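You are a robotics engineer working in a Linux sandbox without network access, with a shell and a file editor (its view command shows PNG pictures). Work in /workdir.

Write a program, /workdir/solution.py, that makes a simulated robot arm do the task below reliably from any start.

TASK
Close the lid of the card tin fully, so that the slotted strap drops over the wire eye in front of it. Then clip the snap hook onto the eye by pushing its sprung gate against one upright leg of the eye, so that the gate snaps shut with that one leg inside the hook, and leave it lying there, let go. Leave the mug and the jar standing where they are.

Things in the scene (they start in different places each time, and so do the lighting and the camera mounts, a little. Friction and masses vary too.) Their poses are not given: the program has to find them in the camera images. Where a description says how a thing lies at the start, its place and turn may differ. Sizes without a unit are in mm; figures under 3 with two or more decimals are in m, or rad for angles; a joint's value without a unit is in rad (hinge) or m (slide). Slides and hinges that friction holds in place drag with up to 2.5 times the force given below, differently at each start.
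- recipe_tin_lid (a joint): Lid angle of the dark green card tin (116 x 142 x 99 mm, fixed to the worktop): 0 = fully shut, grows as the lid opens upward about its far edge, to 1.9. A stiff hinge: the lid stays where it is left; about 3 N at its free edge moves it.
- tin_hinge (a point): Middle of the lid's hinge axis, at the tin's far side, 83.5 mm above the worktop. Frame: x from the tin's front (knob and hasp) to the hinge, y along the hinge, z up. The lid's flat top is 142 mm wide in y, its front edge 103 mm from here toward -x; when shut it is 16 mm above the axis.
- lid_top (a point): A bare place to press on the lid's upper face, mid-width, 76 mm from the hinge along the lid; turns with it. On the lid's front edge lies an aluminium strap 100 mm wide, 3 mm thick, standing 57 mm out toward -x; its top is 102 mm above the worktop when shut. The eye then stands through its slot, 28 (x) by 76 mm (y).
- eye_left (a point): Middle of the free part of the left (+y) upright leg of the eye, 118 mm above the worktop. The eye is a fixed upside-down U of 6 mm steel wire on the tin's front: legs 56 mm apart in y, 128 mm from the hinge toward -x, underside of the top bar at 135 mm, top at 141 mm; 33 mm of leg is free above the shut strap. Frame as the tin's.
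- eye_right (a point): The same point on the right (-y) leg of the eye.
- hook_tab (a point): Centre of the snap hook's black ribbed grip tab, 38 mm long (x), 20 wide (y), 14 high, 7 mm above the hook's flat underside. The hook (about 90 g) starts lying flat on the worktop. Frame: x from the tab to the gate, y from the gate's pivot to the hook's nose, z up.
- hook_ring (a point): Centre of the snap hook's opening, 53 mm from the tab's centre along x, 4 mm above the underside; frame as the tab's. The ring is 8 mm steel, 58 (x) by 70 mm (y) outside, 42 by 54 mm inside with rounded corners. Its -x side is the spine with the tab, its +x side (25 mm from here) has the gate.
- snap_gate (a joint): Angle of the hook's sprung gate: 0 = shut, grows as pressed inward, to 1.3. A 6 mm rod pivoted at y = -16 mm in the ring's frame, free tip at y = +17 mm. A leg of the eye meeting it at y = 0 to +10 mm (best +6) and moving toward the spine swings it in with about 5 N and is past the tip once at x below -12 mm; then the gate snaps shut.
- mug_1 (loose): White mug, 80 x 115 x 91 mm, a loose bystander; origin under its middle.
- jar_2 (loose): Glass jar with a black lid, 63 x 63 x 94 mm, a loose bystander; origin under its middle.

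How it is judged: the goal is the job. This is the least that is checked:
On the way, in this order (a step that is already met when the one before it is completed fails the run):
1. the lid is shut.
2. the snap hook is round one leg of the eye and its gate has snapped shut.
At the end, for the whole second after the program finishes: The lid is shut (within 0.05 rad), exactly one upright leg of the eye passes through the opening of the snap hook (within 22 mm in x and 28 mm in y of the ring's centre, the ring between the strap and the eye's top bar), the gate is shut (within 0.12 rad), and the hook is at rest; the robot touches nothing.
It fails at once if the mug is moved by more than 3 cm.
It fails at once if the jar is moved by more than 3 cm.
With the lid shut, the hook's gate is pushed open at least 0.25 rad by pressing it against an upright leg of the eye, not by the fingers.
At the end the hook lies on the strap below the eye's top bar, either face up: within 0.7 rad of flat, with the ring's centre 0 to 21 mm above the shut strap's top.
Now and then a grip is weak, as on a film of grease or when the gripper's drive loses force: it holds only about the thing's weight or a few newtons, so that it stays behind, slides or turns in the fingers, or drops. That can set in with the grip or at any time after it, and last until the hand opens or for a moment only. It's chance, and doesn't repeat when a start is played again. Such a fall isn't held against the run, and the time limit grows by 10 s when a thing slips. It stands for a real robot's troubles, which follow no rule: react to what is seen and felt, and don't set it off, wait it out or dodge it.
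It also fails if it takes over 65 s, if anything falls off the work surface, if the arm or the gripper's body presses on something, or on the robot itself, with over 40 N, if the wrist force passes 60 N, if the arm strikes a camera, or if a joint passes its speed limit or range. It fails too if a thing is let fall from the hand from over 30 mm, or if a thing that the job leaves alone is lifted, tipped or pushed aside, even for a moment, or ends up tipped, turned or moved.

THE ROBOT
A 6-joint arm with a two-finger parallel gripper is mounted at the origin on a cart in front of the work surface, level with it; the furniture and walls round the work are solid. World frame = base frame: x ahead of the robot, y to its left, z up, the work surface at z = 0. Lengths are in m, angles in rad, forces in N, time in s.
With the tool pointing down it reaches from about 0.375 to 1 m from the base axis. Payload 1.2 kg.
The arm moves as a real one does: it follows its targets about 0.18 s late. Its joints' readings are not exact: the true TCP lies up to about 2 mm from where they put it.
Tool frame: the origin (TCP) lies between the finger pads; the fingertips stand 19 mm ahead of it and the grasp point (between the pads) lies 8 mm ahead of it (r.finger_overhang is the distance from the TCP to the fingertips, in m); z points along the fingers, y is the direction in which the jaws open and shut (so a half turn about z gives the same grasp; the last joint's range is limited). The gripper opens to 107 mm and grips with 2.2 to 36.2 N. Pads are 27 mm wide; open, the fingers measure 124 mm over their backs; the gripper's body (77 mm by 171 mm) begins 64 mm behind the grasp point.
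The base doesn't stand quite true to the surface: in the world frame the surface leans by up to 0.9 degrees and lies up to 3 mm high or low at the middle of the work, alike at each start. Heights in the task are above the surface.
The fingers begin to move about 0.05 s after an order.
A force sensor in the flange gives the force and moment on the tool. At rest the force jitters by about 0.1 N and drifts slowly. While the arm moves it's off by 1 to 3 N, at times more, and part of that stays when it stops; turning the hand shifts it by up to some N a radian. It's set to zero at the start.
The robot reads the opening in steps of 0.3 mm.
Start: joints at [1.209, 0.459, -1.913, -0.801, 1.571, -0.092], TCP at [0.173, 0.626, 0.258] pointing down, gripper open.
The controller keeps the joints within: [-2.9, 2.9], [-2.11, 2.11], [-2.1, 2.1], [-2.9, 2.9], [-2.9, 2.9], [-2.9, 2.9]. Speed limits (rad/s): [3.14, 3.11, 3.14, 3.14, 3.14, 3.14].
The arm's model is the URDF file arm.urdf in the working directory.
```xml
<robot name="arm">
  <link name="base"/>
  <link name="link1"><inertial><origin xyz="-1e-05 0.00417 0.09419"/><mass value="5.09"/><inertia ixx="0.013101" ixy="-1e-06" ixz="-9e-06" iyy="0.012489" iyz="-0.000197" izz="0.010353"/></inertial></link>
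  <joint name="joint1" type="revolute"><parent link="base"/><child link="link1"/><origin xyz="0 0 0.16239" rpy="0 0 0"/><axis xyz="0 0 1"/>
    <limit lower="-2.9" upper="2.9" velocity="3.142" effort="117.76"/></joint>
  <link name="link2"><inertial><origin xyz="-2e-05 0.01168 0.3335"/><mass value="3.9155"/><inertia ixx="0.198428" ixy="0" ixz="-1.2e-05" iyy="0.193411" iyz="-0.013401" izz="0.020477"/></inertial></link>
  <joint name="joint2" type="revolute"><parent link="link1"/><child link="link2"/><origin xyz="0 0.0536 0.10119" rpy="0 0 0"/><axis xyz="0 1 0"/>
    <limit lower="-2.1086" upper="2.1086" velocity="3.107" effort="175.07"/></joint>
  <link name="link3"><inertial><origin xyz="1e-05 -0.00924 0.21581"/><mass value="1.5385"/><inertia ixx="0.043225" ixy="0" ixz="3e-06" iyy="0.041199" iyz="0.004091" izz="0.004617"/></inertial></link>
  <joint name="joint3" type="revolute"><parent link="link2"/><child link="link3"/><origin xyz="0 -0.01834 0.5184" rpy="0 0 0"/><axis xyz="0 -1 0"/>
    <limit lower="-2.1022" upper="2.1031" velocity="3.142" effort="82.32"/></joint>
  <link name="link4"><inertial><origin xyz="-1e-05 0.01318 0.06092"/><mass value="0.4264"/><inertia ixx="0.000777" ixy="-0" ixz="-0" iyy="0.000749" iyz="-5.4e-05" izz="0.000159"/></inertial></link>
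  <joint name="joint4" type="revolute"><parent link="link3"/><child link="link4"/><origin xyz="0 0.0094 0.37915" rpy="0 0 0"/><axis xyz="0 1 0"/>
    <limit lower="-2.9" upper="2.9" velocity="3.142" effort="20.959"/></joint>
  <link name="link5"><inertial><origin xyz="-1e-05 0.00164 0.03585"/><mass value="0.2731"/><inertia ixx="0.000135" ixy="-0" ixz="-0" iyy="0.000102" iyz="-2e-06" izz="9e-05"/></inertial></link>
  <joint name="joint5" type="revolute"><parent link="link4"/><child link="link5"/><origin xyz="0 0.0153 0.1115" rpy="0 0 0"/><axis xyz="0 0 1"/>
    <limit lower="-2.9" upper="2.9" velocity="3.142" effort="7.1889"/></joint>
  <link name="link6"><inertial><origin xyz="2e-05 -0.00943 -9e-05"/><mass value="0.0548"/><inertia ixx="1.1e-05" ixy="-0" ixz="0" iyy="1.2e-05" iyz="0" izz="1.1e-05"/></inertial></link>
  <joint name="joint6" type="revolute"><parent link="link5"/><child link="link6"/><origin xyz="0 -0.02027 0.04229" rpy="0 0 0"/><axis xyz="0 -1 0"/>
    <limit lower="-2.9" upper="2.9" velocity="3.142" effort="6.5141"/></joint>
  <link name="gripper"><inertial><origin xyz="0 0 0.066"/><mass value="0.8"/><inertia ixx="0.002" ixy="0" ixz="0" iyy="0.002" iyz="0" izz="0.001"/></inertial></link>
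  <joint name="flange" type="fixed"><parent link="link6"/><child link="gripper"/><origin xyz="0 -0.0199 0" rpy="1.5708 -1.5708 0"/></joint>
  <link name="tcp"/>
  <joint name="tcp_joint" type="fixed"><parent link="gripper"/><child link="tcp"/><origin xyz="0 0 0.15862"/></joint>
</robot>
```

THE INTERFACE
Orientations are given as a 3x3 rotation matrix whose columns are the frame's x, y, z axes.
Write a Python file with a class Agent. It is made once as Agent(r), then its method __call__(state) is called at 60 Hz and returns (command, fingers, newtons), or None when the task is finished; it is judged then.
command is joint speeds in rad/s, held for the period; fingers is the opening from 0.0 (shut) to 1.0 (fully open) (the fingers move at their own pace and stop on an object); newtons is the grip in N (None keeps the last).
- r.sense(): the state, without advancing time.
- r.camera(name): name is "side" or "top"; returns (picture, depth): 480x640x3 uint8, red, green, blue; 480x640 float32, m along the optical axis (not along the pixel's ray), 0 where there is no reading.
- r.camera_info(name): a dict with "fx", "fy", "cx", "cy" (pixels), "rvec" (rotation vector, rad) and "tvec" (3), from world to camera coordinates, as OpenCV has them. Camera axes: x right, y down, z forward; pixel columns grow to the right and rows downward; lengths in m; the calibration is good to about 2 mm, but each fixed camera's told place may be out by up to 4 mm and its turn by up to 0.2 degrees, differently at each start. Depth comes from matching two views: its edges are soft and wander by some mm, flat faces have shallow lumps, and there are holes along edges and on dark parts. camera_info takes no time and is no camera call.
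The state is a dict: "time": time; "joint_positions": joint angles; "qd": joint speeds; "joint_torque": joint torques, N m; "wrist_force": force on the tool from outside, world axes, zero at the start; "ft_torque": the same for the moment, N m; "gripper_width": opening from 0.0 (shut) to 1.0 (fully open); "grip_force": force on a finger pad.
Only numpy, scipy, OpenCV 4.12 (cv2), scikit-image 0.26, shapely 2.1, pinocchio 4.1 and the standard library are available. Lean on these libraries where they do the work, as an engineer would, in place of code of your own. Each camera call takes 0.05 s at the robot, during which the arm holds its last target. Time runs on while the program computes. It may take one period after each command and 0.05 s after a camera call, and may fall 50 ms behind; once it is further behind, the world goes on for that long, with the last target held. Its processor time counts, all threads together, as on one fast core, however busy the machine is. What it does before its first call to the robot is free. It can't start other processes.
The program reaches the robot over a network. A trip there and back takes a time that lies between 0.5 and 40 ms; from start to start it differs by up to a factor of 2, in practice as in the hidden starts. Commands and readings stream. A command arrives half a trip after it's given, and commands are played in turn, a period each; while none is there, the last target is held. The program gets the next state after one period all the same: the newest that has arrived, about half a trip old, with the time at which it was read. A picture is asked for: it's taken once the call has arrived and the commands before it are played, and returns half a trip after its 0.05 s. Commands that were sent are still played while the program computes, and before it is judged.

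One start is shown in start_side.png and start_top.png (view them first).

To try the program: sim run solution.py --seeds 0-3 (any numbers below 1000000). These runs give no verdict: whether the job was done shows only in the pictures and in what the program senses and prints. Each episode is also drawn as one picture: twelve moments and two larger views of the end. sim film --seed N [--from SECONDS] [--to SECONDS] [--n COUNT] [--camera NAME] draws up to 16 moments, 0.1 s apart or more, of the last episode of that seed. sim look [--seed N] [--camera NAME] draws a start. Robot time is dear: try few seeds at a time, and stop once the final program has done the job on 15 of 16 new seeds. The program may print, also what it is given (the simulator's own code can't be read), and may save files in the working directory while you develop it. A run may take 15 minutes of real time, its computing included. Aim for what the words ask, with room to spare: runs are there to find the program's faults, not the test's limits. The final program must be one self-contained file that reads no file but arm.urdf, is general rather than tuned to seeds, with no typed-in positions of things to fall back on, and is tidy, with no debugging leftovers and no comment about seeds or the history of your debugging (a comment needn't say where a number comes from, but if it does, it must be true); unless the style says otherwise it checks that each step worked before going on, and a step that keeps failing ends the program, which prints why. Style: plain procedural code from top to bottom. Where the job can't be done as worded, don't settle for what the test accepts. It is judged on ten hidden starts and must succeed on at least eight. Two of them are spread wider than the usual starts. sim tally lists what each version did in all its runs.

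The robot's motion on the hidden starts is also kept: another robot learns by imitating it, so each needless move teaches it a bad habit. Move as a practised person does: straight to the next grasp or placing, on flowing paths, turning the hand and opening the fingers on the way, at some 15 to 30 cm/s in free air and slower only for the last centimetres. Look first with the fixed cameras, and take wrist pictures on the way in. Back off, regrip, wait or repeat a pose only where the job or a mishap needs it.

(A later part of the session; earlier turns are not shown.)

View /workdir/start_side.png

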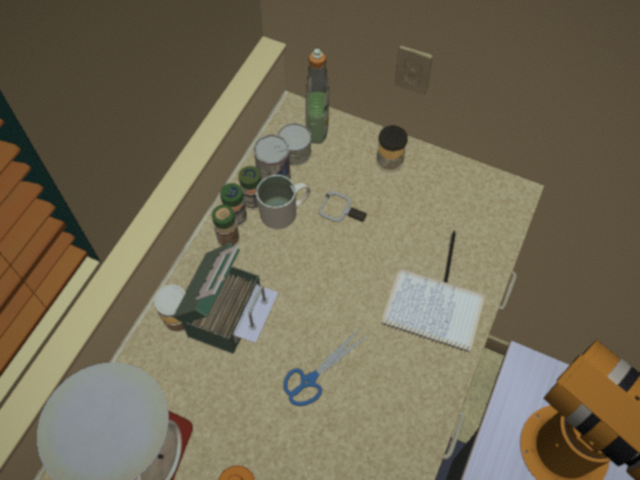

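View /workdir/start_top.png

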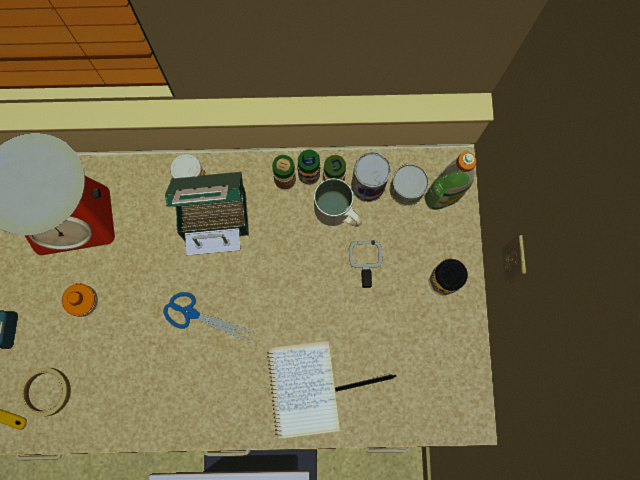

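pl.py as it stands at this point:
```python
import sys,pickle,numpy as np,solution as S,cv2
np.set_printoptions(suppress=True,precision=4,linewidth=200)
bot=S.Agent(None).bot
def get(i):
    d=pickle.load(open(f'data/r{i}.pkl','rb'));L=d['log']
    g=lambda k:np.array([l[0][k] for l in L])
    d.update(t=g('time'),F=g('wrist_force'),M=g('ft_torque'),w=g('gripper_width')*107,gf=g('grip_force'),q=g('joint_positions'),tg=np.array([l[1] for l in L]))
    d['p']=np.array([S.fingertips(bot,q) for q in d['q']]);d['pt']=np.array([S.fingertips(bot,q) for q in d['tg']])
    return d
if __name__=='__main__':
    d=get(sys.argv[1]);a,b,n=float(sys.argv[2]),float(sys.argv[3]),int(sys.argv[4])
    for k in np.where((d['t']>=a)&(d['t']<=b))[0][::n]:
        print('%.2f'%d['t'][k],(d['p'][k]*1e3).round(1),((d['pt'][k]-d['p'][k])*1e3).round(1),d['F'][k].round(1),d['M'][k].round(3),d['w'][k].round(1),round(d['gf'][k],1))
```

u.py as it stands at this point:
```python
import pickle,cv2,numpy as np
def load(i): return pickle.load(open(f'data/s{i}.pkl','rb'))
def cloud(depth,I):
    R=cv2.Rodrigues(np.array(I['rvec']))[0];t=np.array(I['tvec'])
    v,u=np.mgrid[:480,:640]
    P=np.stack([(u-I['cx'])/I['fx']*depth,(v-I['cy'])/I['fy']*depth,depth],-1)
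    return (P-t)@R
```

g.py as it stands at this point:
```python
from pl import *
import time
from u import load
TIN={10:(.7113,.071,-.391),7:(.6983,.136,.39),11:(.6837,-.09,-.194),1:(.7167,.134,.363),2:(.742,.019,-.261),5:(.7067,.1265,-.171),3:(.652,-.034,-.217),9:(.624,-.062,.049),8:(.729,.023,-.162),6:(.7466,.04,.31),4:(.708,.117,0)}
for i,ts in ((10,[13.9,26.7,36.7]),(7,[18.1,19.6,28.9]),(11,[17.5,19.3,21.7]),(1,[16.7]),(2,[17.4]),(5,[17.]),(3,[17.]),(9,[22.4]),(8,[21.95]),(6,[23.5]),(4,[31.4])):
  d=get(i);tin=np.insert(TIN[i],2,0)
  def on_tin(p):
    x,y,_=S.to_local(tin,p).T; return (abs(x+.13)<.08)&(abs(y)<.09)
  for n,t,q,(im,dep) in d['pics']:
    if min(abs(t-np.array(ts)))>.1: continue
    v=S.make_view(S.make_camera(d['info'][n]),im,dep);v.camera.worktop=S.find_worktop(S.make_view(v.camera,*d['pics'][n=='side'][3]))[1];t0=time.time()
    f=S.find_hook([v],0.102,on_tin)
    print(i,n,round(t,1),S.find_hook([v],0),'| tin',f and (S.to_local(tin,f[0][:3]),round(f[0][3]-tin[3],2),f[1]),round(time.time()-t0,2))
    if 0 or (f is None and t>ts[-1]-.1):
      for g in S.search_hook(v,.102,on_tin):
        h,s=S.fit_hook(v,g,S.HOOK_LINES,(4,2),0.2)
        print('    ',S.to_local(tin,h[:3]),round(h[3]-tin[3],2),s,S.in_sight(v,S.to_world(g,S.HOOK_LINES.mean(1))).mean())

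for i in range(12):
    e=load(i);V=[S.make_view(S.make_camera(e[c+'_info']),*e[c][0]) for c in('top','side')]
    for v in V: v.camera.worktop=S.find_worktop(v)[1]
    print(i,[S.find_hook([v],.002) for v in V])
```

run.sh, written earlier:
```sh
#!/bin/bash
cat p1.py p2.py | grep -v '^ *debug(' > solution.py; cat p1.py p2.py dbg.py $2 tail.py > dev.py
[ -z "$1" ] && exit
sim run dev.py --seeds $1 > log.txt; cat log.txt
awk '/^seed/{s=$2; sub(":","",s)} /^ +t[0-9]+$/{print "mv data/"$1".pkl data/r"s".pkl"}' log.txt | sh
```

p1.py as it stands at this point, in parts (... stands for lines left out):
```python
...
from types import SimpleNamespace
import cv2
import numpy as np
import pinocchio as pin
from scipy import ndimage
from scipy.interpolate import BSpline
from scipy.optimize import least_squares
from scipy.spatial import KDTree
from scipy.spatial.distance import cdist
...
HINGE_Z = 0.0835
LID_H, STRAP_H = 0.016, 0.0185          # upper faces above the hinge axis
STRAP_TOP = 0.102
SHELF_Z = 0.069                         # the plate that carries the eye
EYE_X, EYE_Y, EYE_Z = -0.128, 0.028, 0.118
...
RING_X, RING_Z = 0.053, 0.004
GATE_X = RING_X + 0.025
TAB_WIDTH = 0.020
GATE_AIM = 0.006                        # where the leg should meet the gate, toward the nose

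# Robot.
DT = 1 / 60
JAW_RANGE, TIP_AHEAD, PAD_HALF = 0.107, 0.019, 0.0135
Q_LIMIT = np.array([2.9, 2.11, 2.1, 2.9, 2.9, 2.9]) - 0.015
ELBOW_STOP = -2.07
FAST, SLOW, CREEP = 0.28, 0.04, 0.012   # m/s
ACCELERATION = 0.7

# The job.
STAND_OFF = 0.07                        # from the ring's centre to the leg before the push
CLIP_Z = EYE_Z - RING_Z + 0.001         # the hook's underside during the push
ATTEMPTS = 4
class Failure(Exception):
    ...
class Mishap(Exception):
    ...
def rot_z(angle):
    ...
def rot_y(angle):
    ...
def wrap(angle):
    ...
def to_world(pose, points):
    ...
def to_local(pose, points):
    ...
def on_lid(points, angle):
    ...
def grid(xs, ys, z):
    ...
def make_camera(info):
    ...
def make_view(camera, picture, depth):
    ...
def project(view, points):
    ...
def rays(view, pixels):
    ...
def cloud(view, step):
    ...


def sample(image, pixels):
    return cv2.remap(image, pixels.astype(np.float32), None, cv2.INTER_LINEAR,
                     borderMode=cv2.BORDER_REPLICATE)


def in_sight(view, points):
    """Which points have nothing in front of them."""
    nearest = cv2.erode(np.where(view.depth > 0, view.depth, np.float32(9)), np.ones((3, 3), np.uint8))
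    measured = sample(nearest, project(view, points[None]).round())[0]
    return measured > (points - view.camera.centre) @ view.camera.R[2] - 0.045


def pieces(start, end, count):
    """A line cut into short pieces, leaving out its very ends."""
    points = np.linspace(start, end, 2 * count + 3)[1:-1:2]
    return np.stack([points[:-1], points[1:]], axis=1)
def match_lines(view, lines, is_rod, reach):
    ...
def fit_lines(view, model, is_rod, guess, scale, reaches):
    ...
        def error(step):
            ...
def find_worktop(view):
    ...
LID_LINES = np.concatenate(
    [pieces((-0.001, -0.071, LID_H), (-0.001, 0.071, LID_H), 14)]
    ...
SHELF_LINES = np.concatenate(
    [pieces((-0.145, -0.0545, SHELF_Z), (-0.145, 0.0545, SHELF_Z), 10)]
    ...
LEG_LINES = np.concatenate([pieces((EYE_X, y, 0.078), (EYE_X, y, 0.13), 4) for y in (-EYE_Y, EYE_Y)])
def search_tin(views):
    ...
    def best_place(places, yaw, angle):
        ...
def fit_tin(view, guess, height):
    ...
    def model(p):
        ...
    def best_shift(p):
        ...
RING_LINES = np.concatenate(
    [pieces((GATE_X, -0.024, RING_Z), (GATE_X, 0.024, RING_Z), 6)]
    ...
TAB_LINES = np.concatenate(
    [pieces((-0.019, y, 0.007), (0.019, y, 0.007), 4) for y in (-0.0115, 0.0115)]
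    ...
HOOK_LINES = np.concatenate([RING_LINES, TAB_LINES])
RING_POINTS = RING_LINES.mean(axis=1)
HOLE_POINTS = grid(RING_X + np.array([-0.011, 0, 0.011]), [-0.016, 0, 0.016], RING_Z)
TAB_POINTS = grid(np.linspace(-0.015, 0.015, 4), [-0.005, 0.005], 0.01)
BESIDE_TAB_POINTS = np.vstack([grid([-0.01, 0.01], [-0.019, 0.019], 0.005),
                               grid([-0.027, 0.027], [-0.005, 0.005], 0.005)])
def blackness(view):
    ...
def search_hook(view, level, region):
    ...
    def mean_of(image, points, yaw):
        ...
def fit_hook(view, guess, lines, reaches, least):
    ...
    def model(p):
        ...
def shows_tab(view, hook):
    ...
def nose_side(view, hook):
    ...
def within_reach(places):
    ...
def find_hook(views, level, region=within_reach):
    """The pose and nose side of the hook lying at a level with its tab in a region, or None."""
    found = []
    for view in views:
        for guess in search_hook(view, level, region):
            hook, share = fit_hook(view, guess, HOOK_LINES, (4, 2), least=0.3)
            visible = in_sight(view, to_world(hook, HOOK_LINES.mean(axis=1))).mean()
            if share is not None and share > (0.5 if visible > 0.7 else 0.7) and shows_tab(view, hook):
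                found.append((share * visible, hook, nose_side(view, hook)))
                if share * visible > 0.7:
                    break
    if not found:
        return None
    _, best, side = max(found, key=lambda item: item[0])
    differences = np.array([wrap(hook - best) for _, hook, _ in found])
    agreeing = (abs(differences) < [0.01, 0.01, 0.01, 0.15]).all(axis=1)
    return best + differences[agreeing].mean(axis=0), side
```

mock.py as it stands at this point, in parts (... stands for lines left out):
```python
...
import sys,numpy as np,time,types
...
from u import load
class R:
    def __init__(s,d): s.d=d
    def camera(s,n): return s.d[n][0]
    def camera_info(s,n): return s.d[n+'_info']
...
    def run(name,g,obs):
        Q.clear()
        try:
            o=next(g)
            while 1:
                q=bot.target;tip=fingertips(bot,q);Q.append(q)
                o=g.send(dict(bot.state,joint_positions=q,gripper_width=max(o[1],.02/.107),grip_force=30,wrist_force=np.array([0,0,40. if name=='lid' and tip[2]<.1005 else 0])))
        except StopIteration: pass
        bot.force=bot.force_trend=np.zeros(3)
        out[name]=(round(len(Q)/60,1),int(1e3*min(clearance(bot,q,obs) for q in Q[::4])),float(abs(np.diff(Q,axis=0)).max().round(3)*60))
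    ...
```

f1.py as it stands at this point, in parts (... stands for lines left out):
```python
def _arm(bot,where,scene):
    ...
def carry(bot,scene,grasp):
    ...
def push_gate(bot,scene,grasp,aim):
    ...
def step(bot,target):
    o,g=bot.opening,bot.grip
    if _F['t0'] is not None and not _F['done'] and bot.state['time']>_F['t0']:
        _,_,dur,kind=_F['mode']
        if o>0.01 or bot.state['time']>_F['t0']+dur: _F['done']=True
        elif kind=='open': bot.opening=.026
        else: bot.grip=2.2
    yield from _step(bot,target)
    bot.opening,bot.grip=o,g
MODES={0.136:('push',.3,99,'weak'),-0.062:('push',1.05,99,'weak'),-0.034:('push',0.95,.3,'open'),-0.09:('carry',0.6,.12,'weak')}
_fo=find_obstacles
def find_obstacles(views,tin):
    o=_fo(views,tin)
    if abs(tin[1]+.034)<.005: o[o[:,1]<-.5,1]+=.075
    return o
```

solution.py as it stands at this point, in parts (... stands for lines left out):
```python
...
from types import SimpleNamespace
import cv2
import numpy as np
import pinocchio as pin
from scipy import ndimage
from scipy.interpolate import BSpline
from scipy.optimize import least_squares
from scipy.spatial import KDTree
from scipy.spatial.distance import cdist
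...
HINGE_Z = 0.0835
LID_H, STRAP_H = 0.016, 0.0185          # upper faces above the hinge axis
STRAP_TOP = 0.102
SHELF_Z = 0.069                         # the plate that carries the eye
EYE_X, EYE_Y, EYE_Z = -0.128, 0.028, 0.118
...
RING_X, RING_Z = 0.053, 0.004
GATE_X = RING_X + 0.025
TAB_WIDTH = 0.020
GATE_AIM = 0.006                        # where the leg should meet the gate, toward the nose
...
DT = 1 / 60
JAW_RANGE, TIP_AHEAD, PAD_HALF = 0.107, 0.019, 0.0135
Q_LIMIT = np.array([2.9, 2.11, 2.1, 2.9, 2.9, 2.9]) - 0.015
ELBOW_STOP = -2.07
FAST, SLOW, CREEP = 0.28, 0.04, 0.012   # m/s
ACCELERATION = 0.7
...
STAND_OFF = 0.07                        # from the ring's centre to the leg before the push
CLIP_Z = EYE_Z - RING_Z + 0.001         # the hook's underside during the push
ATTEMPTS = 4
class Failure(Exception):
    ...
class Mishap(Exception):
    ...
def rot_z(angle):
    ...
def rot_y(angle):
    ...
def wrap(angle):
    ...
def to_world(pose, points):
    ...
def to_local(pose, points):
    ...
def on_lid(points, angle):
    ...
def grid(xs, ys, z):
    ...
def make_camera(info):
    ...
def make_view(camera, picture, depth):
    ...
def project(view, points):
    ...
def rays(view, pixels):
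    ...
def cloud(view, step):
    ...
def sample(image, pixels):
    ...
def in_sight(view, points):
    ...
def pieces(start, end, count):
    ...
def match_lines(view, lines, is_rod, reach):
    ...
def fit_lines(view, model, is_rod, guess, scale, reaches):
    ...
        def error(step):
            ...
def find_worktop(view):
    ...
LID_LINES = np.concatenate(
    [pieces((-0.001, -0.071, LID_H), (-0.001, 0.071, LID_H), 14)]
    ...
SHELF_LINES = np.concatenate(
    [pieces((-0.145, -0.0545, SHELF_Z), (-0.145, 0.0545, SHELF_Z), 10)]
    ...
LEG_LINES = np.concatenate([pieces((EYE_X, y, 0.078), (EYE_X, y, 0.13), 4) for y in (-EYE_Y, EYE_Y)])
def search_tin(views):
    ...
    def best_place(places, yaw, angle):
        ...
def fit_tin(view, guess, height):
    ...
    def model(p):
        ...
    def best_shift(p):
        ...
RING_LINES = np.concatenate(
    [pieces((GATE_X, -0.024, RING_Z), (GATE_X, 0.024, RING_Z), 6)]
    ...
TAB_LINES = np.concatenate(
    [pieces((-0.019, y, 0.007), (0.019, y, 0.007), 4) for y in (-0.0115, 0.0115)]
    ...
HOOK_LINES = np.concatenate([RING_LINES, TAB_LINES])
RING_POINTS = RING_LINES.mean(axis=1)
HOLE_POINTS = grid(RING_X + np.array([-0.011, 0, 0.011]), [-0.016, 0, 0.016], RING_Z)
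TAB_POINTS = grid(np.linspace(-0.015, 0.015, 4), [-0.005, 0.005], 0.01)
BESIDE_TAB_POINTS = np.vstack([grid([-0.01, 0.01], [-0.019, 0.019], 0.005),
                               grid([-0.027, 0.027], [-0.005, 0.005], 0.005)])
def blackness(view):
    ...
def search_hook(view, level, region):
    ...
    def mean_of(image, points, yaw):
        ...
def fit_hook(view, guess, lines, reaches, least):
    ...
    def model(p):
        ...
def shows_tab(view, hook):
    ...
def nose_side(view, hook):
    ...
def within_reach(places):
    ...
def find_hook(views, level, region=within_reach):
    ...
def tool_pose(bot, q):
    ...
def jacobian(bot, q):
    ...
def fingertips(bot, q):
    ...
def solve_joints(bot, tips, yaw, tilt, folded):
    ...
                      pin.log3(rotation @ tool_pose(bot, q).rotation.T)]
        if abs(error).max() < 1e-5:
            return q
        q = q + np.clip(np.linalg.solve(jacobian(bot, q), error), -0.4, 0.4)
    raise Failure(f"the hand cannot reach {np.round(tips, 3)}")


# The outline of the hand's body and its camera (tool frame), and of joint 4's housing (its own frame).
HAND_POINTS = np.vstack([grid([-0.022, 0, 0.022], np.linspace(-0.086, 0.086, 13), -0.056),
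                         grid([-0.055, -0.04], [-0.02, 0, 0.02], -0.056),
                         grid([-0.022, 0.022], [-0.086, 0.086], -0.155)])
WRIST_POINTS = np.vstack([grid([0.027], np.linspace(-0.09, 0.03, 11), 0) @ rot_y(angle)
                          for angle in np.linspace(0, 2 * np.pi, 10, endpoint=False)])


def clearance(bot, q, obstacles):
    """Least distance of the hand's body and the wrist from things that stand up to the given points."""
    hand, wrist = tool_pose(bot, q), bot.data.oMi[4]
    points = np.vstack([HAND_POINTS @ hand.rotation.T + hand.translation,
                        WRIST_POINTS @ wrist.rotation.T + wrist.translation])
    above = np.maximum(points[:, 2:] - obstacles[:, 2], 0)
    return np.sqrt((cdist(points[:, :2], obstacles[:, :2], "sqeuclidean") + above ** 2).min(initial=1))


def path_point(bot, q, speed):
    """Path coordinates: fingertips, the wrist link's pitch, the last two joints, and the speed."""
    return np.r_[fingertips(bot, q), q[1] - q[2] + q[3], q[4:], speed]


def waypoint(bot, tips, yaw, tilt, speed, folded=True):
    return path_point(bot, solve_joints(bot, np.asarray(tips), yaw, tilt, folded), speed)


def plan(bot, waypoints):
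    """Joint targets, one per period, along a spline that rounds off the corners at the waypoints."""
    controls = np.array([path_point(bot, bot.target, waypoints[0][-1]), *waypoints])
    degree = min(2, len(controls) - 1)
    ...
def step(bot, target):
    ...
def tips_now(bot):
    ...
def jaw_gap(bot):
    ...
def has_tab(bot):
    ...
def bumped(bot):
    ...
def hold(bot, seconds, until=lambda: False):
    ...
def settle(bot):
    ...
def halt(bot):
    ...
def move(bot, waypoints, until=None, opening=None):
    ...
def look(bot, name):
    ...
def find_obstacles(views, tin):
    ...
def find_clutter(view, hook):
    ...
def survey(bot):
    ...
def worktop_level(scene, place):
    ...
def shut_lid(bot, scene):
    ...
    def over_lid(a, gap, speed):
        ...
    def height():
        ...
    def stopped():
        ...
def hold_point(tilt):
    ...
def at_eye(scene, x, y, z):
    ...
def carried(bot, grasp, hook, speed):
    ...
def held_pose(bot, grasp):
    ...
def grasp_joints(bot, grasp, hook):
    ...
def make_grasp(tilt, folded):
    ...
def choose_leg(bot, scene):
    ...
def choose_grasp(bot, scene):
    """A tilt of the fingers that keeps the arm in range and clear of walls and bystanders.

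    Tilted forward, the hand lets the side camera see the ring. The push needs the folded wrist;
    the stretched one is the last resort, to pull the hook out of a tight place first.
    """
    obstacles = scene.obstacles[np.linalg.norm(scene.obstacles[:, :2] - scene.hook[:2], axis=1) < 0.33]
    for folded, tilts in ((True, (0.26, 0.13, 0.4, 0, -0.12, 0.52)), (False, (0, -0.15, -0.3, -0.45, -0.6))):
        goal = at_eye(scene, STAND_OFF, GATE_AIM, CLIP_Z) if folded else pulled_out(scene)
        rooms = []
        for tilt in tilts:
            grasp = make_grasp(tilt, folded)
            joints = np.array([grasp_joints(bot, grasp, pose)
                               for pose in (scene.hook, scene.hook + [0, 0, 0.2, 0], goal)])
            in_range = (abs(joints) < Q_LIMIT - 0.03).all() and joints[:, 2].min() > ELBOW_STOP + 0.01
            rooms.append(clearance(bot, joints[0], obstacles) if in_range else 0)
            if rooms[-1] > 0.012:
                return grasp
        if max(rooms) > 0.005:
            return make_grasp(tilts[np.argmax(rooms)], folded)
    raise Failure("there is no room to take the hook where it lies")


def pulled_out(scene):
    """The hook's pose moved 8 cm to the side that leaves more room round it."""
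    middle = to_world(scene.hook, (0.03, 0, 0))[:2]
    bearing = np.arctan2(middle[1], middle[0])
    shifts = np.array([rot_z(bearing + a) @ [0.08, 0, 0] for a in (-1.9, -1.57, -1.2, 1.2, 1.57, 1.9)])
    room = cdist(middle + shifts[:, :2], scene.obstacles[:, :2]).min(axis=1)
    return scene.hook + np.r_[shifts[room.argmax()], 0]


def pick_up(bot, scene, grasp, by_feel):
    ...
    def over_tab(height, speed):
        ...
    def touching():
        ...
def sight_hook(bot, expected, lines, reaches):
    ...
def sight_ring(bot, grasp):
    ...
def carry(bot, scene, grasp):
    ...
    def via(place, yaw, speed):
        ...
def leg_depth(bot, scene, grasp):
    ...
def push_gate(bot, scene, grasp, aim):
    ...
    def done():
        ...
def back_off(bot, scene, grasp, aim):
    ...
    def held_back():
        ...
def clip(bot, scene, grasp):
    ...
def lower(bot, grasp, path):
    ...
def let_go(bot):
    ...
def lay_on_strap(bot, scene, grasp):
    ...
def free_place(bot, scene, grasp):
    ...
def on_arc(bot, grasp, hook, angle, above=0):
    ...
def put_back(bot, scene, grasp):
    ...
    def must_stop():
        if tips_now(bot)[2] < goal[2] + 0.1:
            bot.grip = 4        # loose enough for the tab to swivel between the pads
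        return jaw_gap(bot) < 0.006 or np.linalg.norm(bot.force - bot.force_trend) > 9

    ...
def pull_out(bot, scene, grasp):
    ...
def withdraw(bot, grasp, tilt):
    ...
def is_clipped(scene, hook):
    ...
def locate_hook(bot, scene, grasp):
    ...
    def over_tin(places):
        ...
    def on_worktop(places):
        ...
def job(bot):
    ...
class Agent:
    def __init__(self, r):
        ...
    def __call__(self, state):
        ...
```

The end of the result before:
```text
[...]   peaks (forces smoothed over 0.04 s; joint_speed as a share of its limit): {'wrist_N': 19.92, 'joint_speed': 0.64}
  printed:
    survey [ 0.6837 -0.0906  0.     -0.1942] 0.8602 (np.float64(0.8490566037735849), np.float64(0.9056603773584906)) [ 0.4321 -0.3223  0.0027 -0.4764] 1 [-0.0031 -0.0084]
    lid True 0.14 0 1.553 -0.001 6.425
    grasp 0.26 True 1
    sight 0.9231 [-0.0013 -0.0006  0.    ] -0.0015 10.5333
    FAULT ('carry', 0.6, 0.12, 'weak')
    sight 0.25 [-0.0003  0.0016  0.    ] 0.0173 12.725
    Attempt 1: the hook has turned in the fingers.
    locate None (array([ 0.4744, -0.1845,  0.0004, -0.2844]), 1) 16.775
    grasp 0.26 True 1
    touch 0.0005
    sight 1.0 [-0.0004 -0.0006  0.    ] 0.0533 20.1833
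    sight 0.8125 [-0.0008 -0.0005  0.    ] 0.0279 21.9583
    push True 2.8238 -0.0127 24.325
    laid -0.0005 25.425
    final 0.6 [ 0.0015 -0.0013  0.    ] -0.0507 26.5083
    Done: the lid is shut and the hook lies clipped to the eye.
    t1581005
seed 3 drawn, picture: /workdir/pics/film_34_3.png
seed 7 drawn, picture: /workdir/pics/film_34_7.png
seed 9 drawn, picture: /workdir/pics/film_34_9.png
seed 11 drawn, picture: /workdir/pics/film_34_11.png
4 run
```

```bash
cd /workdir; python3 pl.py 9 9.7 11.2 4; python3 pl.py 7 14.6 18.4 10;  python3 pl.py 11 13.6 16 10; cat > g.py <<'E'
from pl import *
from u import load
from types import SimpleNamespace
for i in (9,3,2,11):
    e=load(i);bot.r=SimpleNamespace(camera=lambda n:e[n][0]);bot.cameras={n:S.make_camera(e[n+'_info']) for n in('top','side')}
    sc=S.survey(bot);S.choose_leg(bot,sc)
    if i==3: sc.obstacles[sc.obstacles[:,1]<-.5,1]+=.075
    for f,T in ((True,(.26,.13,.4,0,-.12,.52)),(False,(0,-.15,-.3,-.45,-.6))):
      for t in T:
        g=S.make_grasp(t,f);goal=S.at_eye(sc,.07,.006,.115) if f else S.pulled_out(sc)
        J=np.array([S.grasp_joints(bot,g,p) for p in (sc.hook,sc.hook+[0,0,.2,0],goal)]);print(i,f,t,J[:,2],J[:,3].max().round(2),round(S.clearance(bot,J[0],sc.obstacles),4))
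E
python3 g.py
```

View /workdir/pics/film_34_9.png

```text
9.70 [ 431.2 -193.3   17.5] [-0.1 -0.  -9.3] [-2.6  5.1 -0.1] [-0.064 -0.089 -0.003] 49.9 0.0
9.77 [ 431.3 -193.4   14. ] [-0.2  0.1 -7.4] [-2.9  5.1  0.1] [-0.061 -0.077  0.012] 49.9 0.0
9.83 [ 431.4 -193.4   11.2] [-0.3  0.1 -6.1] [-3.2  3.2  1.5] [ 0.015 -0.113  0.03 ] 49.9 0.0
9.90 [ 431.1 -192.7   10.6] [ 0.2 -0.4  0.3] [-3.4  1.2 17.9] [ 0.973 -0.166  0.053] 49.9 0.0
9.97 [ 431.1 -192.7   10.5] [ 0.2 -0.6  1. ] [-3.9  3.5 15.6] [ 1.052 -0.13   0.08 ] 49.9 0.0
10.03 [ 431.2 -192.8   10.7] [-0.1 -0.5  1.8] [-4.4  6.3  7.4] [0.69  0.071 0.184] 49.9 0.0
10.10 [ 431.5 -193.2   10.9] [-0.4 -0.1  1.7] [-3.3  5.7  3.2] [ 0.301 -0.063  0.043] 49.9 0.0
10.17 [ 431.7 -193.8   11.2] [-0.6  0.5  1.4] [-3.2  5.   0.2] [-0.057 -0.076  0.011] 49.9 0.0
10.23 [ 431.7 -193.9   11.6] [-0.6  0.6  1.1] [-2.8  5.  -0.1] [-0.045 -0.08   0.008] 44.2 0.0
10.30 [ 431.6 -193.9   11.8] [-0.5  0.6  0.8] [-2.7  4.9 -0.1] [-0.055 -0.07   0.007] 32.1 0.0
10.37 [ 431.5 -193.9   12. ] [-0.4  0.6  0.7] [-2.8  4.5 -0.9] [-0.089 -0.064  0.072] 19.1 30.6
10.55 [ 431.4 -193.7   12.3] [-0.3  0.3  0.5] [-2.8  4.9 -0.9] [-0.079 -0.071  0.004] 18.6 29.6
10.62 [ 431.3 -193.6   12.7] [-0.1  0.2  1.9] [-2.6  4.6  1. ] [-0.096 -0.052  0.012] 18.4 24.6
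10.68 [ 431.3 -193.6   12.8] [-0.2  0.2  5.1] [-2.6  4.8 -0.6] [-0.063 -0.073  0.005] 18.1 24.2
10.75 [ 431.3 -193.5   13.3] [-0.2  0.2  9.9] [-2.7  5.  -1.1] [-0.066 -0.093 -0.007] 18.1 24.2
10.82 [ 430.9 -193.3   15.7] [ 0.2 -0.1 -0.9] [-1.6  4.8 -0.7] [-0.076 -0.163  0.002] 10.1 0.0
10.88 [ 431.2 -193.5   18.9] [-0.1  0.1 -4.1] [-2.9  4.8  0.2] [-0.042 -0.058  0.007] 2.6 0.0
10.95 [ 431.6 -193.7   20. ] [-0.5  0.3 -5.2] [-2.8  4.7  0.2] [-0.051 -0.068  0.013] 8.0 0.0
11.02 [ 431.5 -193.6   18.4] [-0.4  0.3 -3.6] [-2.7  5.2 -0.3] [-0.05  -0.085 -0.002] 19.9 0.0
11.08 [ 431.2 -193.4   16.6] [-0.1  0.1 -1.8] [-3.   5.  -0.2] [-0.061 -0.067  0.014] 33.4 0.0
11.15 [ 431.1 -193.3   15.5] [-0. -0. -0.] [-3.   4.8 -0.2] [-0.048 -0.078 -0.003] 39.8 0.0
14.61 [440.4 129.2 117.2] [ 7.5 26.8  0.5] [-7.6 -0.4 -2.8] [-0.092  0.418 -0.058] 19.9 2.2
14.78 [447.2 151.7 117.2] [20.8 18.6  0.8] [-8.  -0.3 -1.5] [-0.1    0.485 -0.061] 19.9 2.2
14.94 [464.7 167.6 117.6] [26.4 12.1  0. ] [-7.7 -0.8 -1.1] [-0.127  0.556 -0.052] 19.9 2.2
15.11 [486.8 178.  117.4] [25.9 10.1 -4.4] [-7.7 -1.1 -2. ] [-0.173  0.626 -0.062] 19.9 2.2
15.28 [508.6 186.6 114.2] [ 15.3   5.9 -15.1] [-7.5 -0.9 -3. ] [-0.203  0.684 -0.054] 19.9 2.2
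15.44 [521.2 191.5 103.2] [  1.    0.3 -17.6] [-7.3 -0.1 -3.4] [-0.218  0.726 -0.057] 19.9 2.2
15.61 [521.9 192.   89. ] [ -5.1  -2.2 -11.6] [-9.3 -0.4  0.9] [0.016 0.377 0.022] 19.9 2.2
15.78 [517.5 190.6  79.7] [-8.3 -3.6 -6.5] [-8.1 -1.   1.3] [-0.108  0.358 -0.072] 19.9 2.2
15.94 [510.5 187.9  74.2] [-9.4 -4.  -5.2] [-7.8 -0.2 -1.7] [-0.108  0.561 -0.017] 19.9 2.2
16.11 [502.9 184.6  69.8] [-9.9 -3.8 -6.5] [-7.6  0.2 -1.9] [-0.143  0.561 -0.046] 19.9 2.2
16.27 [495.  181.5  64.3] [-9.6 -3.6 -8.3] [-6.9 -0.2 -2.2] [-0.139  0.516 -0.047] 19.9 2.2
16.44 [487.2 178.5  57.3] [-8.8 -3.1 -9.9] [-7.2 -0.4 -1.7] [-0.095  0.501 -0.02 ] 19.9 2.2
16.61 [480.2 175.5  48.8] [ -7.4  -2.3 -11.4] [-7.5 -0.4 -1.5] [-0.114  0.499 -0.05 ] 19.9 2.2
16.77 [474.4 173.5  39.1] [ -5.3  -1.6 -11.7] [-7.2 -0.7 -1.5] [-0.134  0.461 -0.075] 19.9 2.2
16.94 [470.3 172.1  29. ] [ -3.5  -1.2 -10.3] [-8.  -0.7 -0.7] [-0.134  0.443 -0.057] 19.9 2.2
17.11 [467.7 171.2  20.1] [-2.4 -0.8 -8.3] [-7.2 -0.1 -1.3] [-0.114  0.404 -0.066] 19.9 2.2
17.27 [466.  170.6  13. ] [-1.7 -0.6 -6.5] [-7.  -0.9 -0.8] [-0.095  0.395 -0.059] 19.9 2.2
17.44 [464.9 170.2   7.6] [-1.1 -0.4 -4.1] [-7.3 -0.8 -0.8] [-0.099  0.356 -0.065] 19.9 2.2
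17.61 [464.2 170.    4. ] [-0.7 -0.2 -1.8] [-7.1 -0.3 -0.4] [-0.099  0.338 -0.075] 19.9 2.2
17.77 [464.  169.9   2.6] [-0.5 -0.1 -0.4] [-7.1 -0.1 -0.8] [-0.071  0.35  -0.061] 25.9 0.0
17.94 [464.  169.8   2.4] [-0.5 -0.1  2. ] [-7.2 -0.1 -0.5] [-0.084  0.343 -0.06 ] 41.4 0.0
18.11 [463.5 169.7   3.7] [-2.1 -0.8 17.8] [-7.1 -0.4 -1.3] [-0.089  0.362 -0.076] 41.9 0.0
18.27 [461.3 169.2  18.3] [-8.2 -3.3 35.2] [-7.2 -0.9 -1.4] [-0.089  0.337 -0.068] 41.9 0.0
13.61 [435.7 -72.1 118. ] [ -6.  -28.5   0.5] [ 1.2  3.2 -0.3] [ 0.039  0.258 -0.025] 19.7 30.0
13.78 [431.1 -96.7 118. ] [ -2.9 -28.8   0.5] [ 1.8  3.6 -0.1] [ 0.016  0.256 -0.034] 19.7 30.0
13.94 [ 428.7 -121.2  117.9] [  5.  -28.5   1. ] [ 1.9  3.  -0.2] [ 0.029  0.287 -0.04 ] 19.7 30.0
14.11 [ 433.1 -145.4  117.8] [ 15.7 -23.7   1.6] [ 0.6  3.4 -0.2] [ 0.037  0.323 -0.038] 19.7 30.0
14.28 [ 446.5 -165.8  118.4] [ 24.4 -14.5   1.6] [ 0.5  3.1 -0.5] [ 0.071  0.377 -0.047] 19.7 30.0
14.44 [ 467.2 -179.1  119.2] [27.4 -8.5 -0. ] [-0.3  3.6 -0.2] [ 0.108  0.447 -0.047] 19.7 30.0
14.61 [ 490.1 -187.5  118.8] [25.4 -6.4 -6. ] [-0.6  4.6  0.1] [ 0.168  0.495 -0.064] 19.7 30.0
14.78 [ 511.3 -194.1  114.5] [ 11.   -1.9 -16.9] [-0.9  4.  -0.2] [ 0.195  0.529 -0.033] 19.7 30.0
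14.94 [ 520.5 -196.8  101.7] [ -1.1   1.9 -16.1] [-1.   3.8  0.2] [ 0.227  0.586 -0.05 ] 19.7 30.0
15.11 [ 519.5 -195.8   88.3] [-6.2  3.2 -9.8] [-0.9  3.6 -0.2] [ 0.203  0.575 -0.031] 19.9 4.0
15.28 [ 514.1 -193.2   80.1] [-8.7  3.6 -5.3] [-1.3  3.6  0.7] [ 0.164  0.439 -0.046] 10.9 0.0
15.44 [ 509.4 -191.3   76.7] [ 3.4 -1.4  2.4] [-1.5  3.7  0.5] [ 0.177  0.468 -0.042] 2.1 0.0
15.61 [ 512.5 -192.7   78.6] [0.3 0.  0.5] [-0.9  4.   0.9] [ 0.152  0.423 -0.058] 31.8 0.0
15.78 [ 513.  -192.8   79.2] [-0.5  0.3  3.9] [-1.1  3.4  0.2] [ 0.166  0.421 -0.047] 41.6 0.0
15.94 [ 512.  -192.3   82.4] [-4.7  1.7 21. ] [-0.8  3.9 -0.4] [ 0.162  0.443 -0.051] 41.9 0.0
9 True 0.26 [-1.8195 -1.725  -2.0582] 2.18 0.0096
9 True 0.13 [-1.7245 -1.6466 -1.9819] 2.32 0.0055
9 True 0.4 [-1.9215 -1.8127 -2.1427] 2.02 0.0192
9 True 0 [-1.6297 -1.5718 -1.9081] 2.45 0.0034
9 True -0.12 [-1.5442 -1.5044 -1.842 ] 2.57 0.0059
9 True 0.52 [-2.0079 -1.8898 -2.2163] 1.89 0.0281
9 False 0 [-2.4854 -2.3957 -2.4659] -1.11 0.0034
9 False -0.15 [-2.4013 -2.2891 -2.3849] -0.85 0.0048
9 False -0.3 [-2.3061 -2.1817 -2.2933] -0.62 0.0032
9 False -0.45 [-2.2036 -2.0747 -2.1944] -0.4 0.0051
9 False -0.6 [-2.0966 -1.9692 -2.0903] -0.2 0.0016
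3 True 0.26 [-1.4022 -1.3301 -1.9479] 2.5 0.0005
3 True 0.13 [-1.3511 -1.2812 -1.8712] 2.56 0.0002
3 True 0.4 [-1.4491 -1.3804 -2.033 ] 2.43 0.0001
3 True 0 [-1.2934 -1.231  -1.7972] 2.63 0.0002
3 True -0.12 [-1.2357 -1.1819 -1.7311] 2.71 0.0007
3 True 0.52 [-1.4822 -1.4206 -2.1076] 2.38 0.0003
3 False 0 [-2.2296 -2.1565 -2.276 ] -0.99 0.0692
3 False -0.15 [-2.1823 -2.0984 -2.2392] -0.86 0.0699
3 False -0.3 [-2.128  -2.0374 -2.1963] -0.73 0.0692
3 False -0.45 [-2.0672 -1.9732 -2.1475] -0.58 0.0705
3 False -0.6 [-1.9996 -1.9053 -2.0925] -0.42 0.0735
2 True 0.26 [-1.5194 -1.4576 -1.6347] 2.47 0.0001
2 True 0.13 [-1.4884 -1.4255 -1.5529] 2.5 0.0035
2 True 0.4 [-1.5445 -1.4902 -1.7236] 2.43 0.0006
2 True 0 [-1.4507 -1.3923 -1.4723] 2.54 0.0209
2 True -0.12 [-1.4113 -1.3589 -1.399 ] 2.59 0.0329
2 True 0.52 [-1.5589 -1.5161 -1.7998] 2.41 0.0002
2 False 0 [-2.3437 -2.266  -2.4068] -1.05 0.0585
2 False -0.15 [-2.3089 -2.2236 -2.3613] -0.96 0.0593
2 False -0.3 [-2.2679 -2.1786 -2.3089] -0.85 0.0592
2 False -0.45 [-2.221  -2.1307 -2.2499] -0.74 0.0608
2 False -0.6 [-2.168  -2.0792 -2.1843] -0.6 0.0629
11 True 0.26 [-1.6061 -1.5125 -1.8741] 2.29 0.0335
11 True 0.13 [-1.5027 -1.4239 -1.791 ] 2.43 0.0229
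11 True 0.4 [-1.7156 -1.6101 -1.9663] 2.12 0.0543
11 True 0 [-1.3982 -1.3379 -1.7109] 2.58 0.0071
11 True -0.12 [-1.3022 -1.2595 -1.6393] 2.71 0.0006
11 True 0.52 [-1.8075 -1.6948 -2.0471] 1.98 0.0684
11 False 0 [-2.3047 -2.2278 -2.3567] -1.03 0.1218
11 False -0.15 [-2.2193 -2.1209 -2.275 ] -0.78 0.1083
11 False -0.3 [-2.1223 -2.0107 -2.1824] -0.55 0.0987
11 False -0.45 [-2.017  -1.8988 -2.0819] -0.32 0.0875
11 False -0.6 [-1.9057 -1.7863 -1.9756] -0.11 0.0749
```

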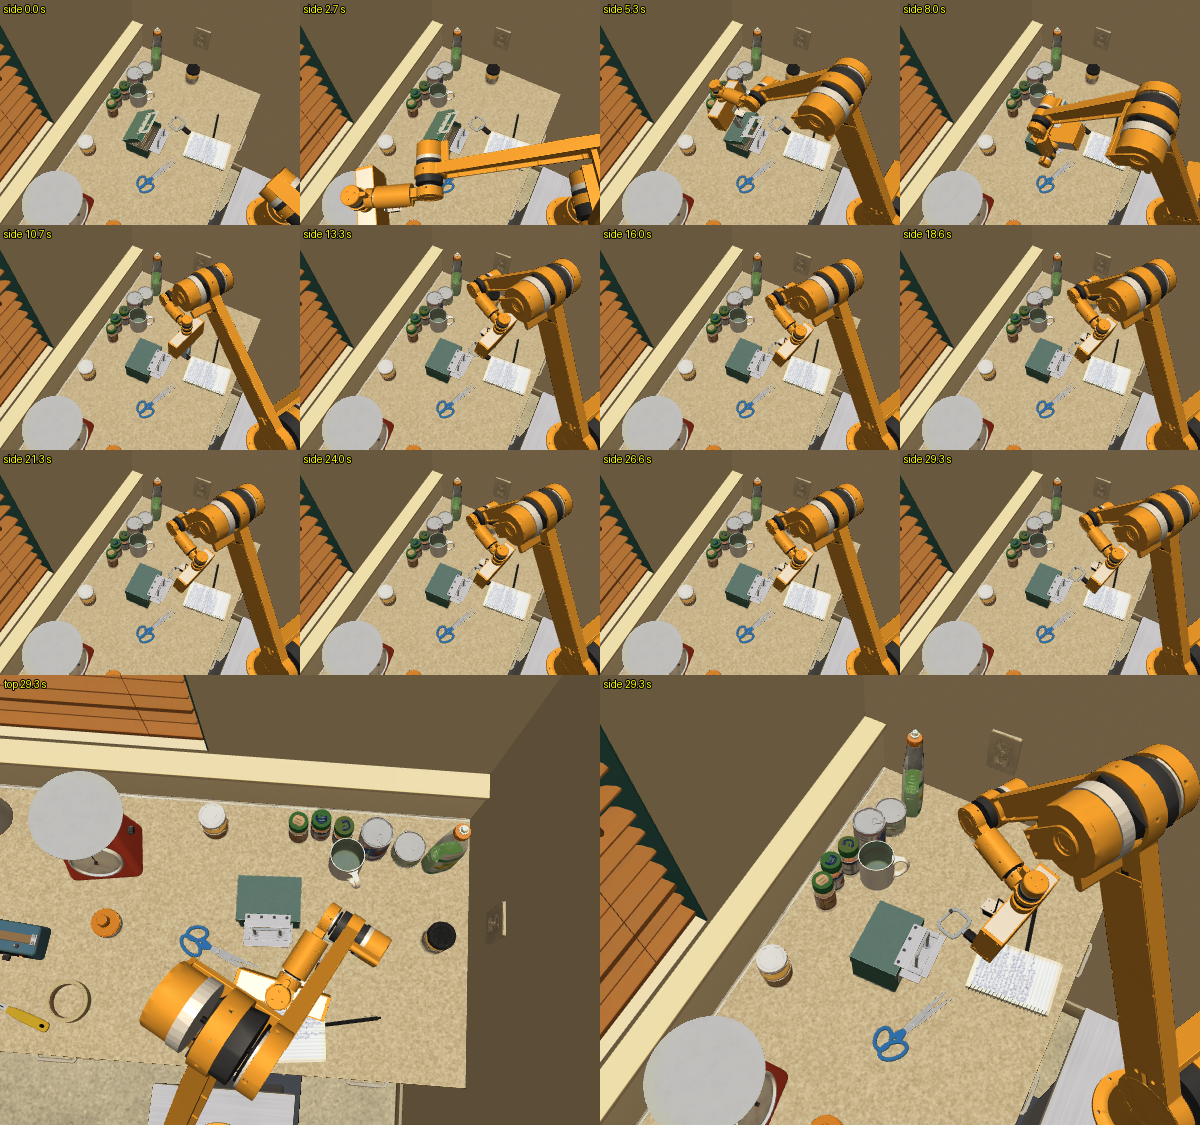

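```bash
cd /workdir; python3 - <<'E'
s=open('p2.py').read()
def rep(a,b):
    global s
    assert a in s,a
    s=s.replace(a,b)
a=s.index("# The outline of the hand's");b=s.index('def path_point')
s=s[:a]+'''def clearance(bot, q, obstacles):
    """Least distance of the hand and of joint 4's housing from things that stand up to the given points."""
    hand, wrist = tool_pose(bot, q), bot.data.oMi[4]

    def nearby(frame, offsets):
        points = obstacles[np.linalg.norm(obstacles[:, :2] - frame.translation[:2], axis=1) < 0.22]
        points = np.vstack([np.minimum(points, [np.inf, np.inf, frame.translation[2] + z]) for z in offsets])
        return (points - frame.translation) @ frame.rotation

    points = nearby(hand, (0.04, 0.06, 0.1, 0.15))
    gaps = [np.linalg.norm(np.maximum(abs(points - centre) - half, 0), axis=1) for centre, half in HAND_BOXES]
    x, y, z = nearby(wrist, (0,)).T
    gaps.append(np.hypot(np.maximum(np.hypot(x, z) - WRIST_RADIUS, 0), y - np.clip(y, *WRIST_SPAN)))
    return np.concatenate(gaps).min(initial=0.1)


'''+s[b:]
rep('''    obstacles = scene.obstacles[np.linalg.norm(scene.obstacles[:, :2] - scene.hook[:2], axis=1) < 0.33]
    for folded, tilts in ((True, (0.26, 0.13, 0.4, 0, -0.12, 0.52)), (False, (0, -0.15, -0.3, -0.45, -0.6))):
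        goal = at_eye(scene, STAND_OFF, GATE_AIM, CLIP_Z) if''','''    for folded, tilts in ((True, (0.26, 0.13, 0.38, 0, 0.5, -0.12)), (False, np.arange(0, -0.91, -0.15))):
        goal = at_eye(scene, 0.045, GATE_AIM, CLIP_Z) if''')
rep("joints[0], obstacles)","joints[0], scene.obstacles)")
rep("(abs(joints) < Q_LIMIT - 0.03).all() and joints[:, 2].min() > ELBOW_STOP + 0.01","(abs(joints) < Q_LIMIT).all() and joints[:, 2].min() > ELBOW_STOP")
rep("if max(rooms) > 0.005:","if max(rooms) > 0.004:")
rep("(-1.9, -1.57, -1.2, 1.2, 1.57, 1.9)","(-1.5, -1.2, 1.2, 1.5)")
rep('''        if tips_now(bot)[2] < goal[2] + 0.1:
            bot.grip = 4        # loose enough for the tab to swivel between the pads
        return jaw_gap(bot) < 0.006 or np.linalg.norm(bot.force - bot.force_trend) > 9
''','''        if tips_now(bot)[2] < goal[2] + 0.1 and bot.force[2] - bot.force_trend[2] > 2:
            bot.grip = 4        # the ring is on the worktop: let the tab swivel between the pads
        return jaw_gap(bot) < 0.006 or bumped(bot)
''')
open('p2.py','w').write(s)
s=open('p1.py').read()
rep("ELBOW_STOP = -2.07\n",'''ELBOW_STOP = -2.075
HAND_BOXES = (((0, 0, -0.105), (0.023, 0.086, 0.05)),       # centre and half size in the tool frame: the body,
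              ((-0.038, 0, -0.076), (0.017, 0.02, 0.02)))   # and the camera on it
WRIST_RADIUS, WRIST_SPAN = 0.027, (-0.09, 0.03)             # joint 4's housing, round and along its axis
''')
rep('''def in_sight(view, points):
    """Which points have nothing in front of them."""
    nearest = cv2.erode(np.where(view.depth > 0, view.depth, np.float32(9)), np.ones((3, 3), np.uint8))
    measured = sample(nearest, project(view, points[None]).round())[0]
    return measured > (points - view.camera.centre) @ view.camera.R[2] - 0.045
''','''def depth_beyond(view, points):
    """How far behind each point the seen surface lies."""
    nearest = cv2.erode(np.where(view.depth > 0, view.depth, np.float32(9)), np.ones((3, 3), np.uint8))
    return sample(nearest, project(view, points[None]).round())[0] - (points - view.camera.centre) @ view.camera.R[2]


def in_sight(view, points):
    return depth_beyond(view, points) > -0.045
''')
rep('''            if share is not None and share > (0.5 if visible > 0.7 else 0.7) and shows_tab(view, hook):
''','''            supported = np.median(depth_beyond(view, to_world(hook, HOLE_POINTS))) < 0.045
            if share is not None and share > (0.5 if visible > 0.7 else 0.7) and supported and shows_tab(view, hook):
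''')
open('p1.py','w').write(s)
E
./run.sh; python3 g.py | grep -E "^(9|3|2)"; OMP_NUM_THREADS=1 python3 mock.py 150 | grep -E "FAIL|, [0-4]\)"
```

```text
9 True 0.26 [-1.8195 -1.725  -2.0582] 2.18 0.0088
9 True 0.13 [-1.7245 -1.6466 -1.9819] 2.32 0.0004
9 True 0.4 [-1.9215 -1.8127 -2.1427] 2.02 0.018
9 True 0 [-1.6297 -1.5718 -1.9081] 2.45 0.0
9 True -0.12 [-1.5442 -1.5044 -1.842 ] 2.57 0.0
9 True 0.52 [-2.0079 -1.8898 -2.2163] 1.89 0.0268
9 False 0 [-2.4854 -2.3957 -2.4514] -1.11 0.0
9 False -0.15 [-2.4013 -2.2891 -2.3703] -0.85 0.0
9 False -0.3 [-2.3061 -2.1817 -2.2786] -0.62 0.0
9 False -0.45 [-2.2036 -2.0747 -2.1794] -0.4 0.0
9 False -0.6 [-2.0966 -1.9692 -2.075 ] -0.2 0.0
3 True 0.26 [-1.4022 -1.3301 -1.9479] 2.5 0.0
3 True 0.13 [-1.3511 -1.2812 -1.8712] 2.56 0.0
3 True 0.4 [-1.4491 -1.3804 -2.033 ] 2.43 0.0
3 True 0 [-1.2934 -1.231  -1.7972] 2.63 0.0
3 True -0.12 [-1.2357 -1.1819 -1.7311] 2.71 0.0
3 True 0.52 [-1.4822 -1.4206 -2.1076] 2.38 0.0
3 False 0 [-2.2296 -2.1565 -2.1914] -0.99 0.0692
3 False -0.15 [-2.1823 -2.0984 -2.1539] -0.86 0.0692
3 False -0.3 [-2.128  -2.0374 -2.1103] -0.73 0.0692
3 False -0.45 [-2.0672 -1.9732 -2.0609] -0.58 0.0702
3 False -0.6 [-1.9996 -1.9053 -2.0054] -0.42 0.0716
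2 True 0.26 [-1.5194 -1.4576 -1.6347] 2.47 0.0
2 True 0.13 [-1.4884 -1.4255 -1.5529] 2.5 0.0033
2 True 0.4 [-1.5445 -1.4902 -1.7236] 2.43 0.0
2 True 0 [-1.4507 -1.3923 -1.4723] 2.54 0.0202
2 True -0.12 [-1.4113 -1.3589 -1.399 ] 2.59 0.0322
2 True 0.52 [-1.5589 -1.5161 -1.7998] 2.41 0.0
2 False 0 [-2.3437 -2.266  -2.323 ] -1.05 0.0585
2 False -0.15 [-2.3089 -2.2236 -2.2771] -0.96 0.0586
2 False -0.3 [-2.2679 -2.1786 -2.2243] -0.85 0.0591
2 False -0.45 [-2.221  -2.1307 -2.165 ] -0.74 0.0605
2 False -0.6 [-2.168  -2.0792 -2.0991] -0.6 0.0625
Traceback (most recent call last):
  File "/workdir/mock.py", line 43, in <module>
    run('push',push_gate(bot,sc,g,.006),sc.obstacles)
    ~~~^^^^^^^^^^^^^^^^^^^^^^^^^^^^^^^^^^^^^^^^^^^^^^
  File "/workdir/mock.py", line 31, in run
    o=g.send(dict(bot.state,joint_positions=q,gripper_width=max(o[1],.02/.107),grip_force=30,wrist_force=np.array([0,0,40. if name=='lid' and tip[2]<.1005 else 0])))
  File "<string>", line 855, in push_gate
Mishap: the gate did not meet the leg
```

```bash
cd /workdir; sed -i "s/except StopIteration: pass/except (StopIteration,Mishap): pass/" mock.py; OMP_NUM_THREADS=1 python3 mock.py 150 | grep -E "FAIL|, [0-4]\)"; sed -i "s/-0.034:('push',0.95,.3,'open')/-0.034:('push',0.95,.3,'open'),0.019:('push',1.6,99,'weak')/" f1.py; ./run.sh 2,3,9,11 f1.py
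```

```text
61 [ 0.7   0.17  0.   -0.08] 1.1 [ 0.57 -0.35  0.    0.68] {'lid': (5.4, 37), 'g': (np.float64(0.0), False), 'pick': (3.6, 38), 'pull': (1.1, 48), 'wd': (1.3, 69), 'g2': (np.float64(0.0), False), 'pick2': (2.0, 69), 'carry': (2.7, 0), 'push': (0.1, 0), 'wd2': (0.9, 0)}
139 FAIL there is no room to take the hook where it lies [ 0.64 -0.11  0.    0.11] [ 0.41 -0.36  0.    0.59] ['lid'] None
143 [ 0.72  0.14  0.   -0.54] 1.12 [ 0.51 -0.35  0.    0.67] {'lid': (5.5, 32), 'g': (np.float64(-0.15), False), 'pick': (3.6, 32), 'pull': (1.1, 90), 'wd': (1.2, 100), 'g2': (0.26, True), 'pick2': (3.8, 21), 'carry': (2.9, 21), 'push': (1.2, 0), 'wd2': (0.9, 0)}
seed 2: ran (18.62 s, 0.42 s of it while the program computed)
  peaks (forces smoothed over 0.04 s; joint_speed as a share of its limit): {'wrist_N': 31.23, 'joint_speed': 0.64}
  printed:
    survey [ 0.7419  0.019   0.     -0.2611] 0.5176 (np.float64(0.9150943396226415), np.float64(0.9150943396226415)) [ 0.4237 -0.3107  0.0015  0.5334] 1 [-0.0002 -0.0044]
    lid True 0.04 0 6.8096 -0.0018 5.9417
    grasp 0 True 1
    sight 0.75 [0.0014 0.0019 0.    ] -0.0107 10.075
    FAULT ('push', 1.6, 99, 'weak')
    sight 0.9231 [0.0026 0.0008 0.    ] -0.0086 12.6417
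    push True 2.8848 -0.0126 15.0083
    laid 0.0001 16.025
    final 0.5333 [-0.0013 -0.0001  0.    ] -0.0176 17.1583
    Done: the lid is shut and the hook lies clipped to the eye.
    t1366177
seed 3: ran (39.84 s, 1.26 s of it while the program computed)
  peaks (forces smoothed over 0.04 s; joint_speed as a share of its limit): {'wrist_N': 26.01, 'joint_speed': 0.44}
  printed:
    survey [ 0.6521 -0.0342  0.     -0.2166] 0.5834 (np.float64(0.9339622641509434), np.float64(0.9150943396226415)) [ 0.4867 -0.2934  0.0033  0.4612] 1 [-0.0023 -0.0113]
    lid True 0.29 0 6.1208 -0.0019 6.2667
    grasp -0.45 False 1
    locate None (array([ 0.4549, -0.3668,  0.0021,  0.5234]), 1) 12.0667
    grasp -0.9 False 1
    touch 0.0003
    locate None None 18.3083
    locate 0.45 (array([ 0.5064, -0.3084,  0.0012,  0.5326]), 1) 21.1583
    grasp -0.3 False 1
    touch 0.0009
    locate None (array([ 0.4741, -0.3815,  0.0023,  0.5849]), 1) 29.15
    grasp -0.9 False 1
    touch 0.0002
    locate None None 35.3667
    locate 0.45 (array([ 0.5256, -0.3231,  0.0014,  0.6019]), 1) 38.2417
    Stopped: the hook is not on the eye after 4 attempts.
    t1418906
seed 9: ran (23.26 s, 0.52 s of it while the program computed)
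  peaks (forces smoothed over 0.04 s; joint_speed as a share of its limit): {'wrist_N': 22.42, 'joint_speed': 0.64}
  printed:
    survey [ 0.6239 -0.0619  0.      0.0492] 0.8296 (np.float64(0.9339622641509434), np.float64(0.8962264150943396)) [ 0.4292 -0.1928  0.0017 -0.2845] 1 [-0.0039 -0.0075]
    lid True 0.39 0 3.5594 -0.0014 6.3667
    grasp 0.38 True 1
    sight 0.85 [-0.0003  0.0022  0.    ] -0.0009 10.2667
    FAULT ('push', 1.05, 99, 'weak')
    Attempt 1: the hook slipped from the fingers.
    locate None (array([ 0.4297, -0.1899,  0.0004, -0.2804]), 1) 12.425
    grasp 0.38 True 1
    touch 0.0006
    sight 0.75 [0.0003 0.0036 0.    ] -0.011 15.975
    sight 0.95 [ 0.0014 -0.0026  0.    ] 0.0089 17.725
    push True 2.786 -0.0127 19.8833
    laid 0.0008 20.8333
    final 0.625 [-0.0009  0.0003  0.    ] 0.043 21.9
    Done: the lid is shut and the hook lies clipped to the eye.
    t1801771
seed 11: ran (29.4 s, 0.35 s of it while the program computed)
  peaks (forces smoothed over 0.04 s; joint_speed as a share of its limit): {'wrist_N': 19.91, 'joint_speed': 0.64}
  printed:
    survey [ 0.6837 -0.0906  0.     -0.1942] 0.8602 (np.float64(0.8490566037735849), np.float64(0.9056603773584906)) [ 0.4321 -0.3223  0.0027 -0.4764] 1 [-0.0031 -0.0084]
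    lid True 0.14 0 1.6663 -0.001 6.2667
    grasp 0.26 True 1
    sight 0.8 [-0.0015 -0.0005  0.    ] 0.004 10.2667
    FAULT ('carry', 0.6, 0.12, 'weak')
    sight 0.2353 [-0.0003  0.0029  0.    ] -0.0241 12.4583
    Attempt 1: the hook has turned in the fingers.
    locate None (array([ 0.4584, -0.1741,  0.0003, -0.3464]), 1) 18.3083
    grasp 0.26 True 1
    touch 0.0005
    sight 1.0 [-0.0003 -0.0006  0.    ] 0.0191 21.7667
    sight 0.8667 [-0.0013 -0.0002  0.    ] 0.0319 23.4917
    push True 3.4977 -0.0129 25.875
    laid -0.0004 26.9583
    final 0.6 [ 0.0017 -0.0016  0.    ] -0.04 28.0417
    Done: the lid is shut and the hook lies clipped to the eye.
    t1581005
seed 2 drawn, picture: /workdir/pics/film_38_2.png
seed 3 drawn, picture: /workdir/pics/film_38_3.png
seed 9 drawn, picture: /workdir/pics/film_38_9.png
seed 11 drawn, picture: /workdir/pics/film_38_11.png
4 run
```

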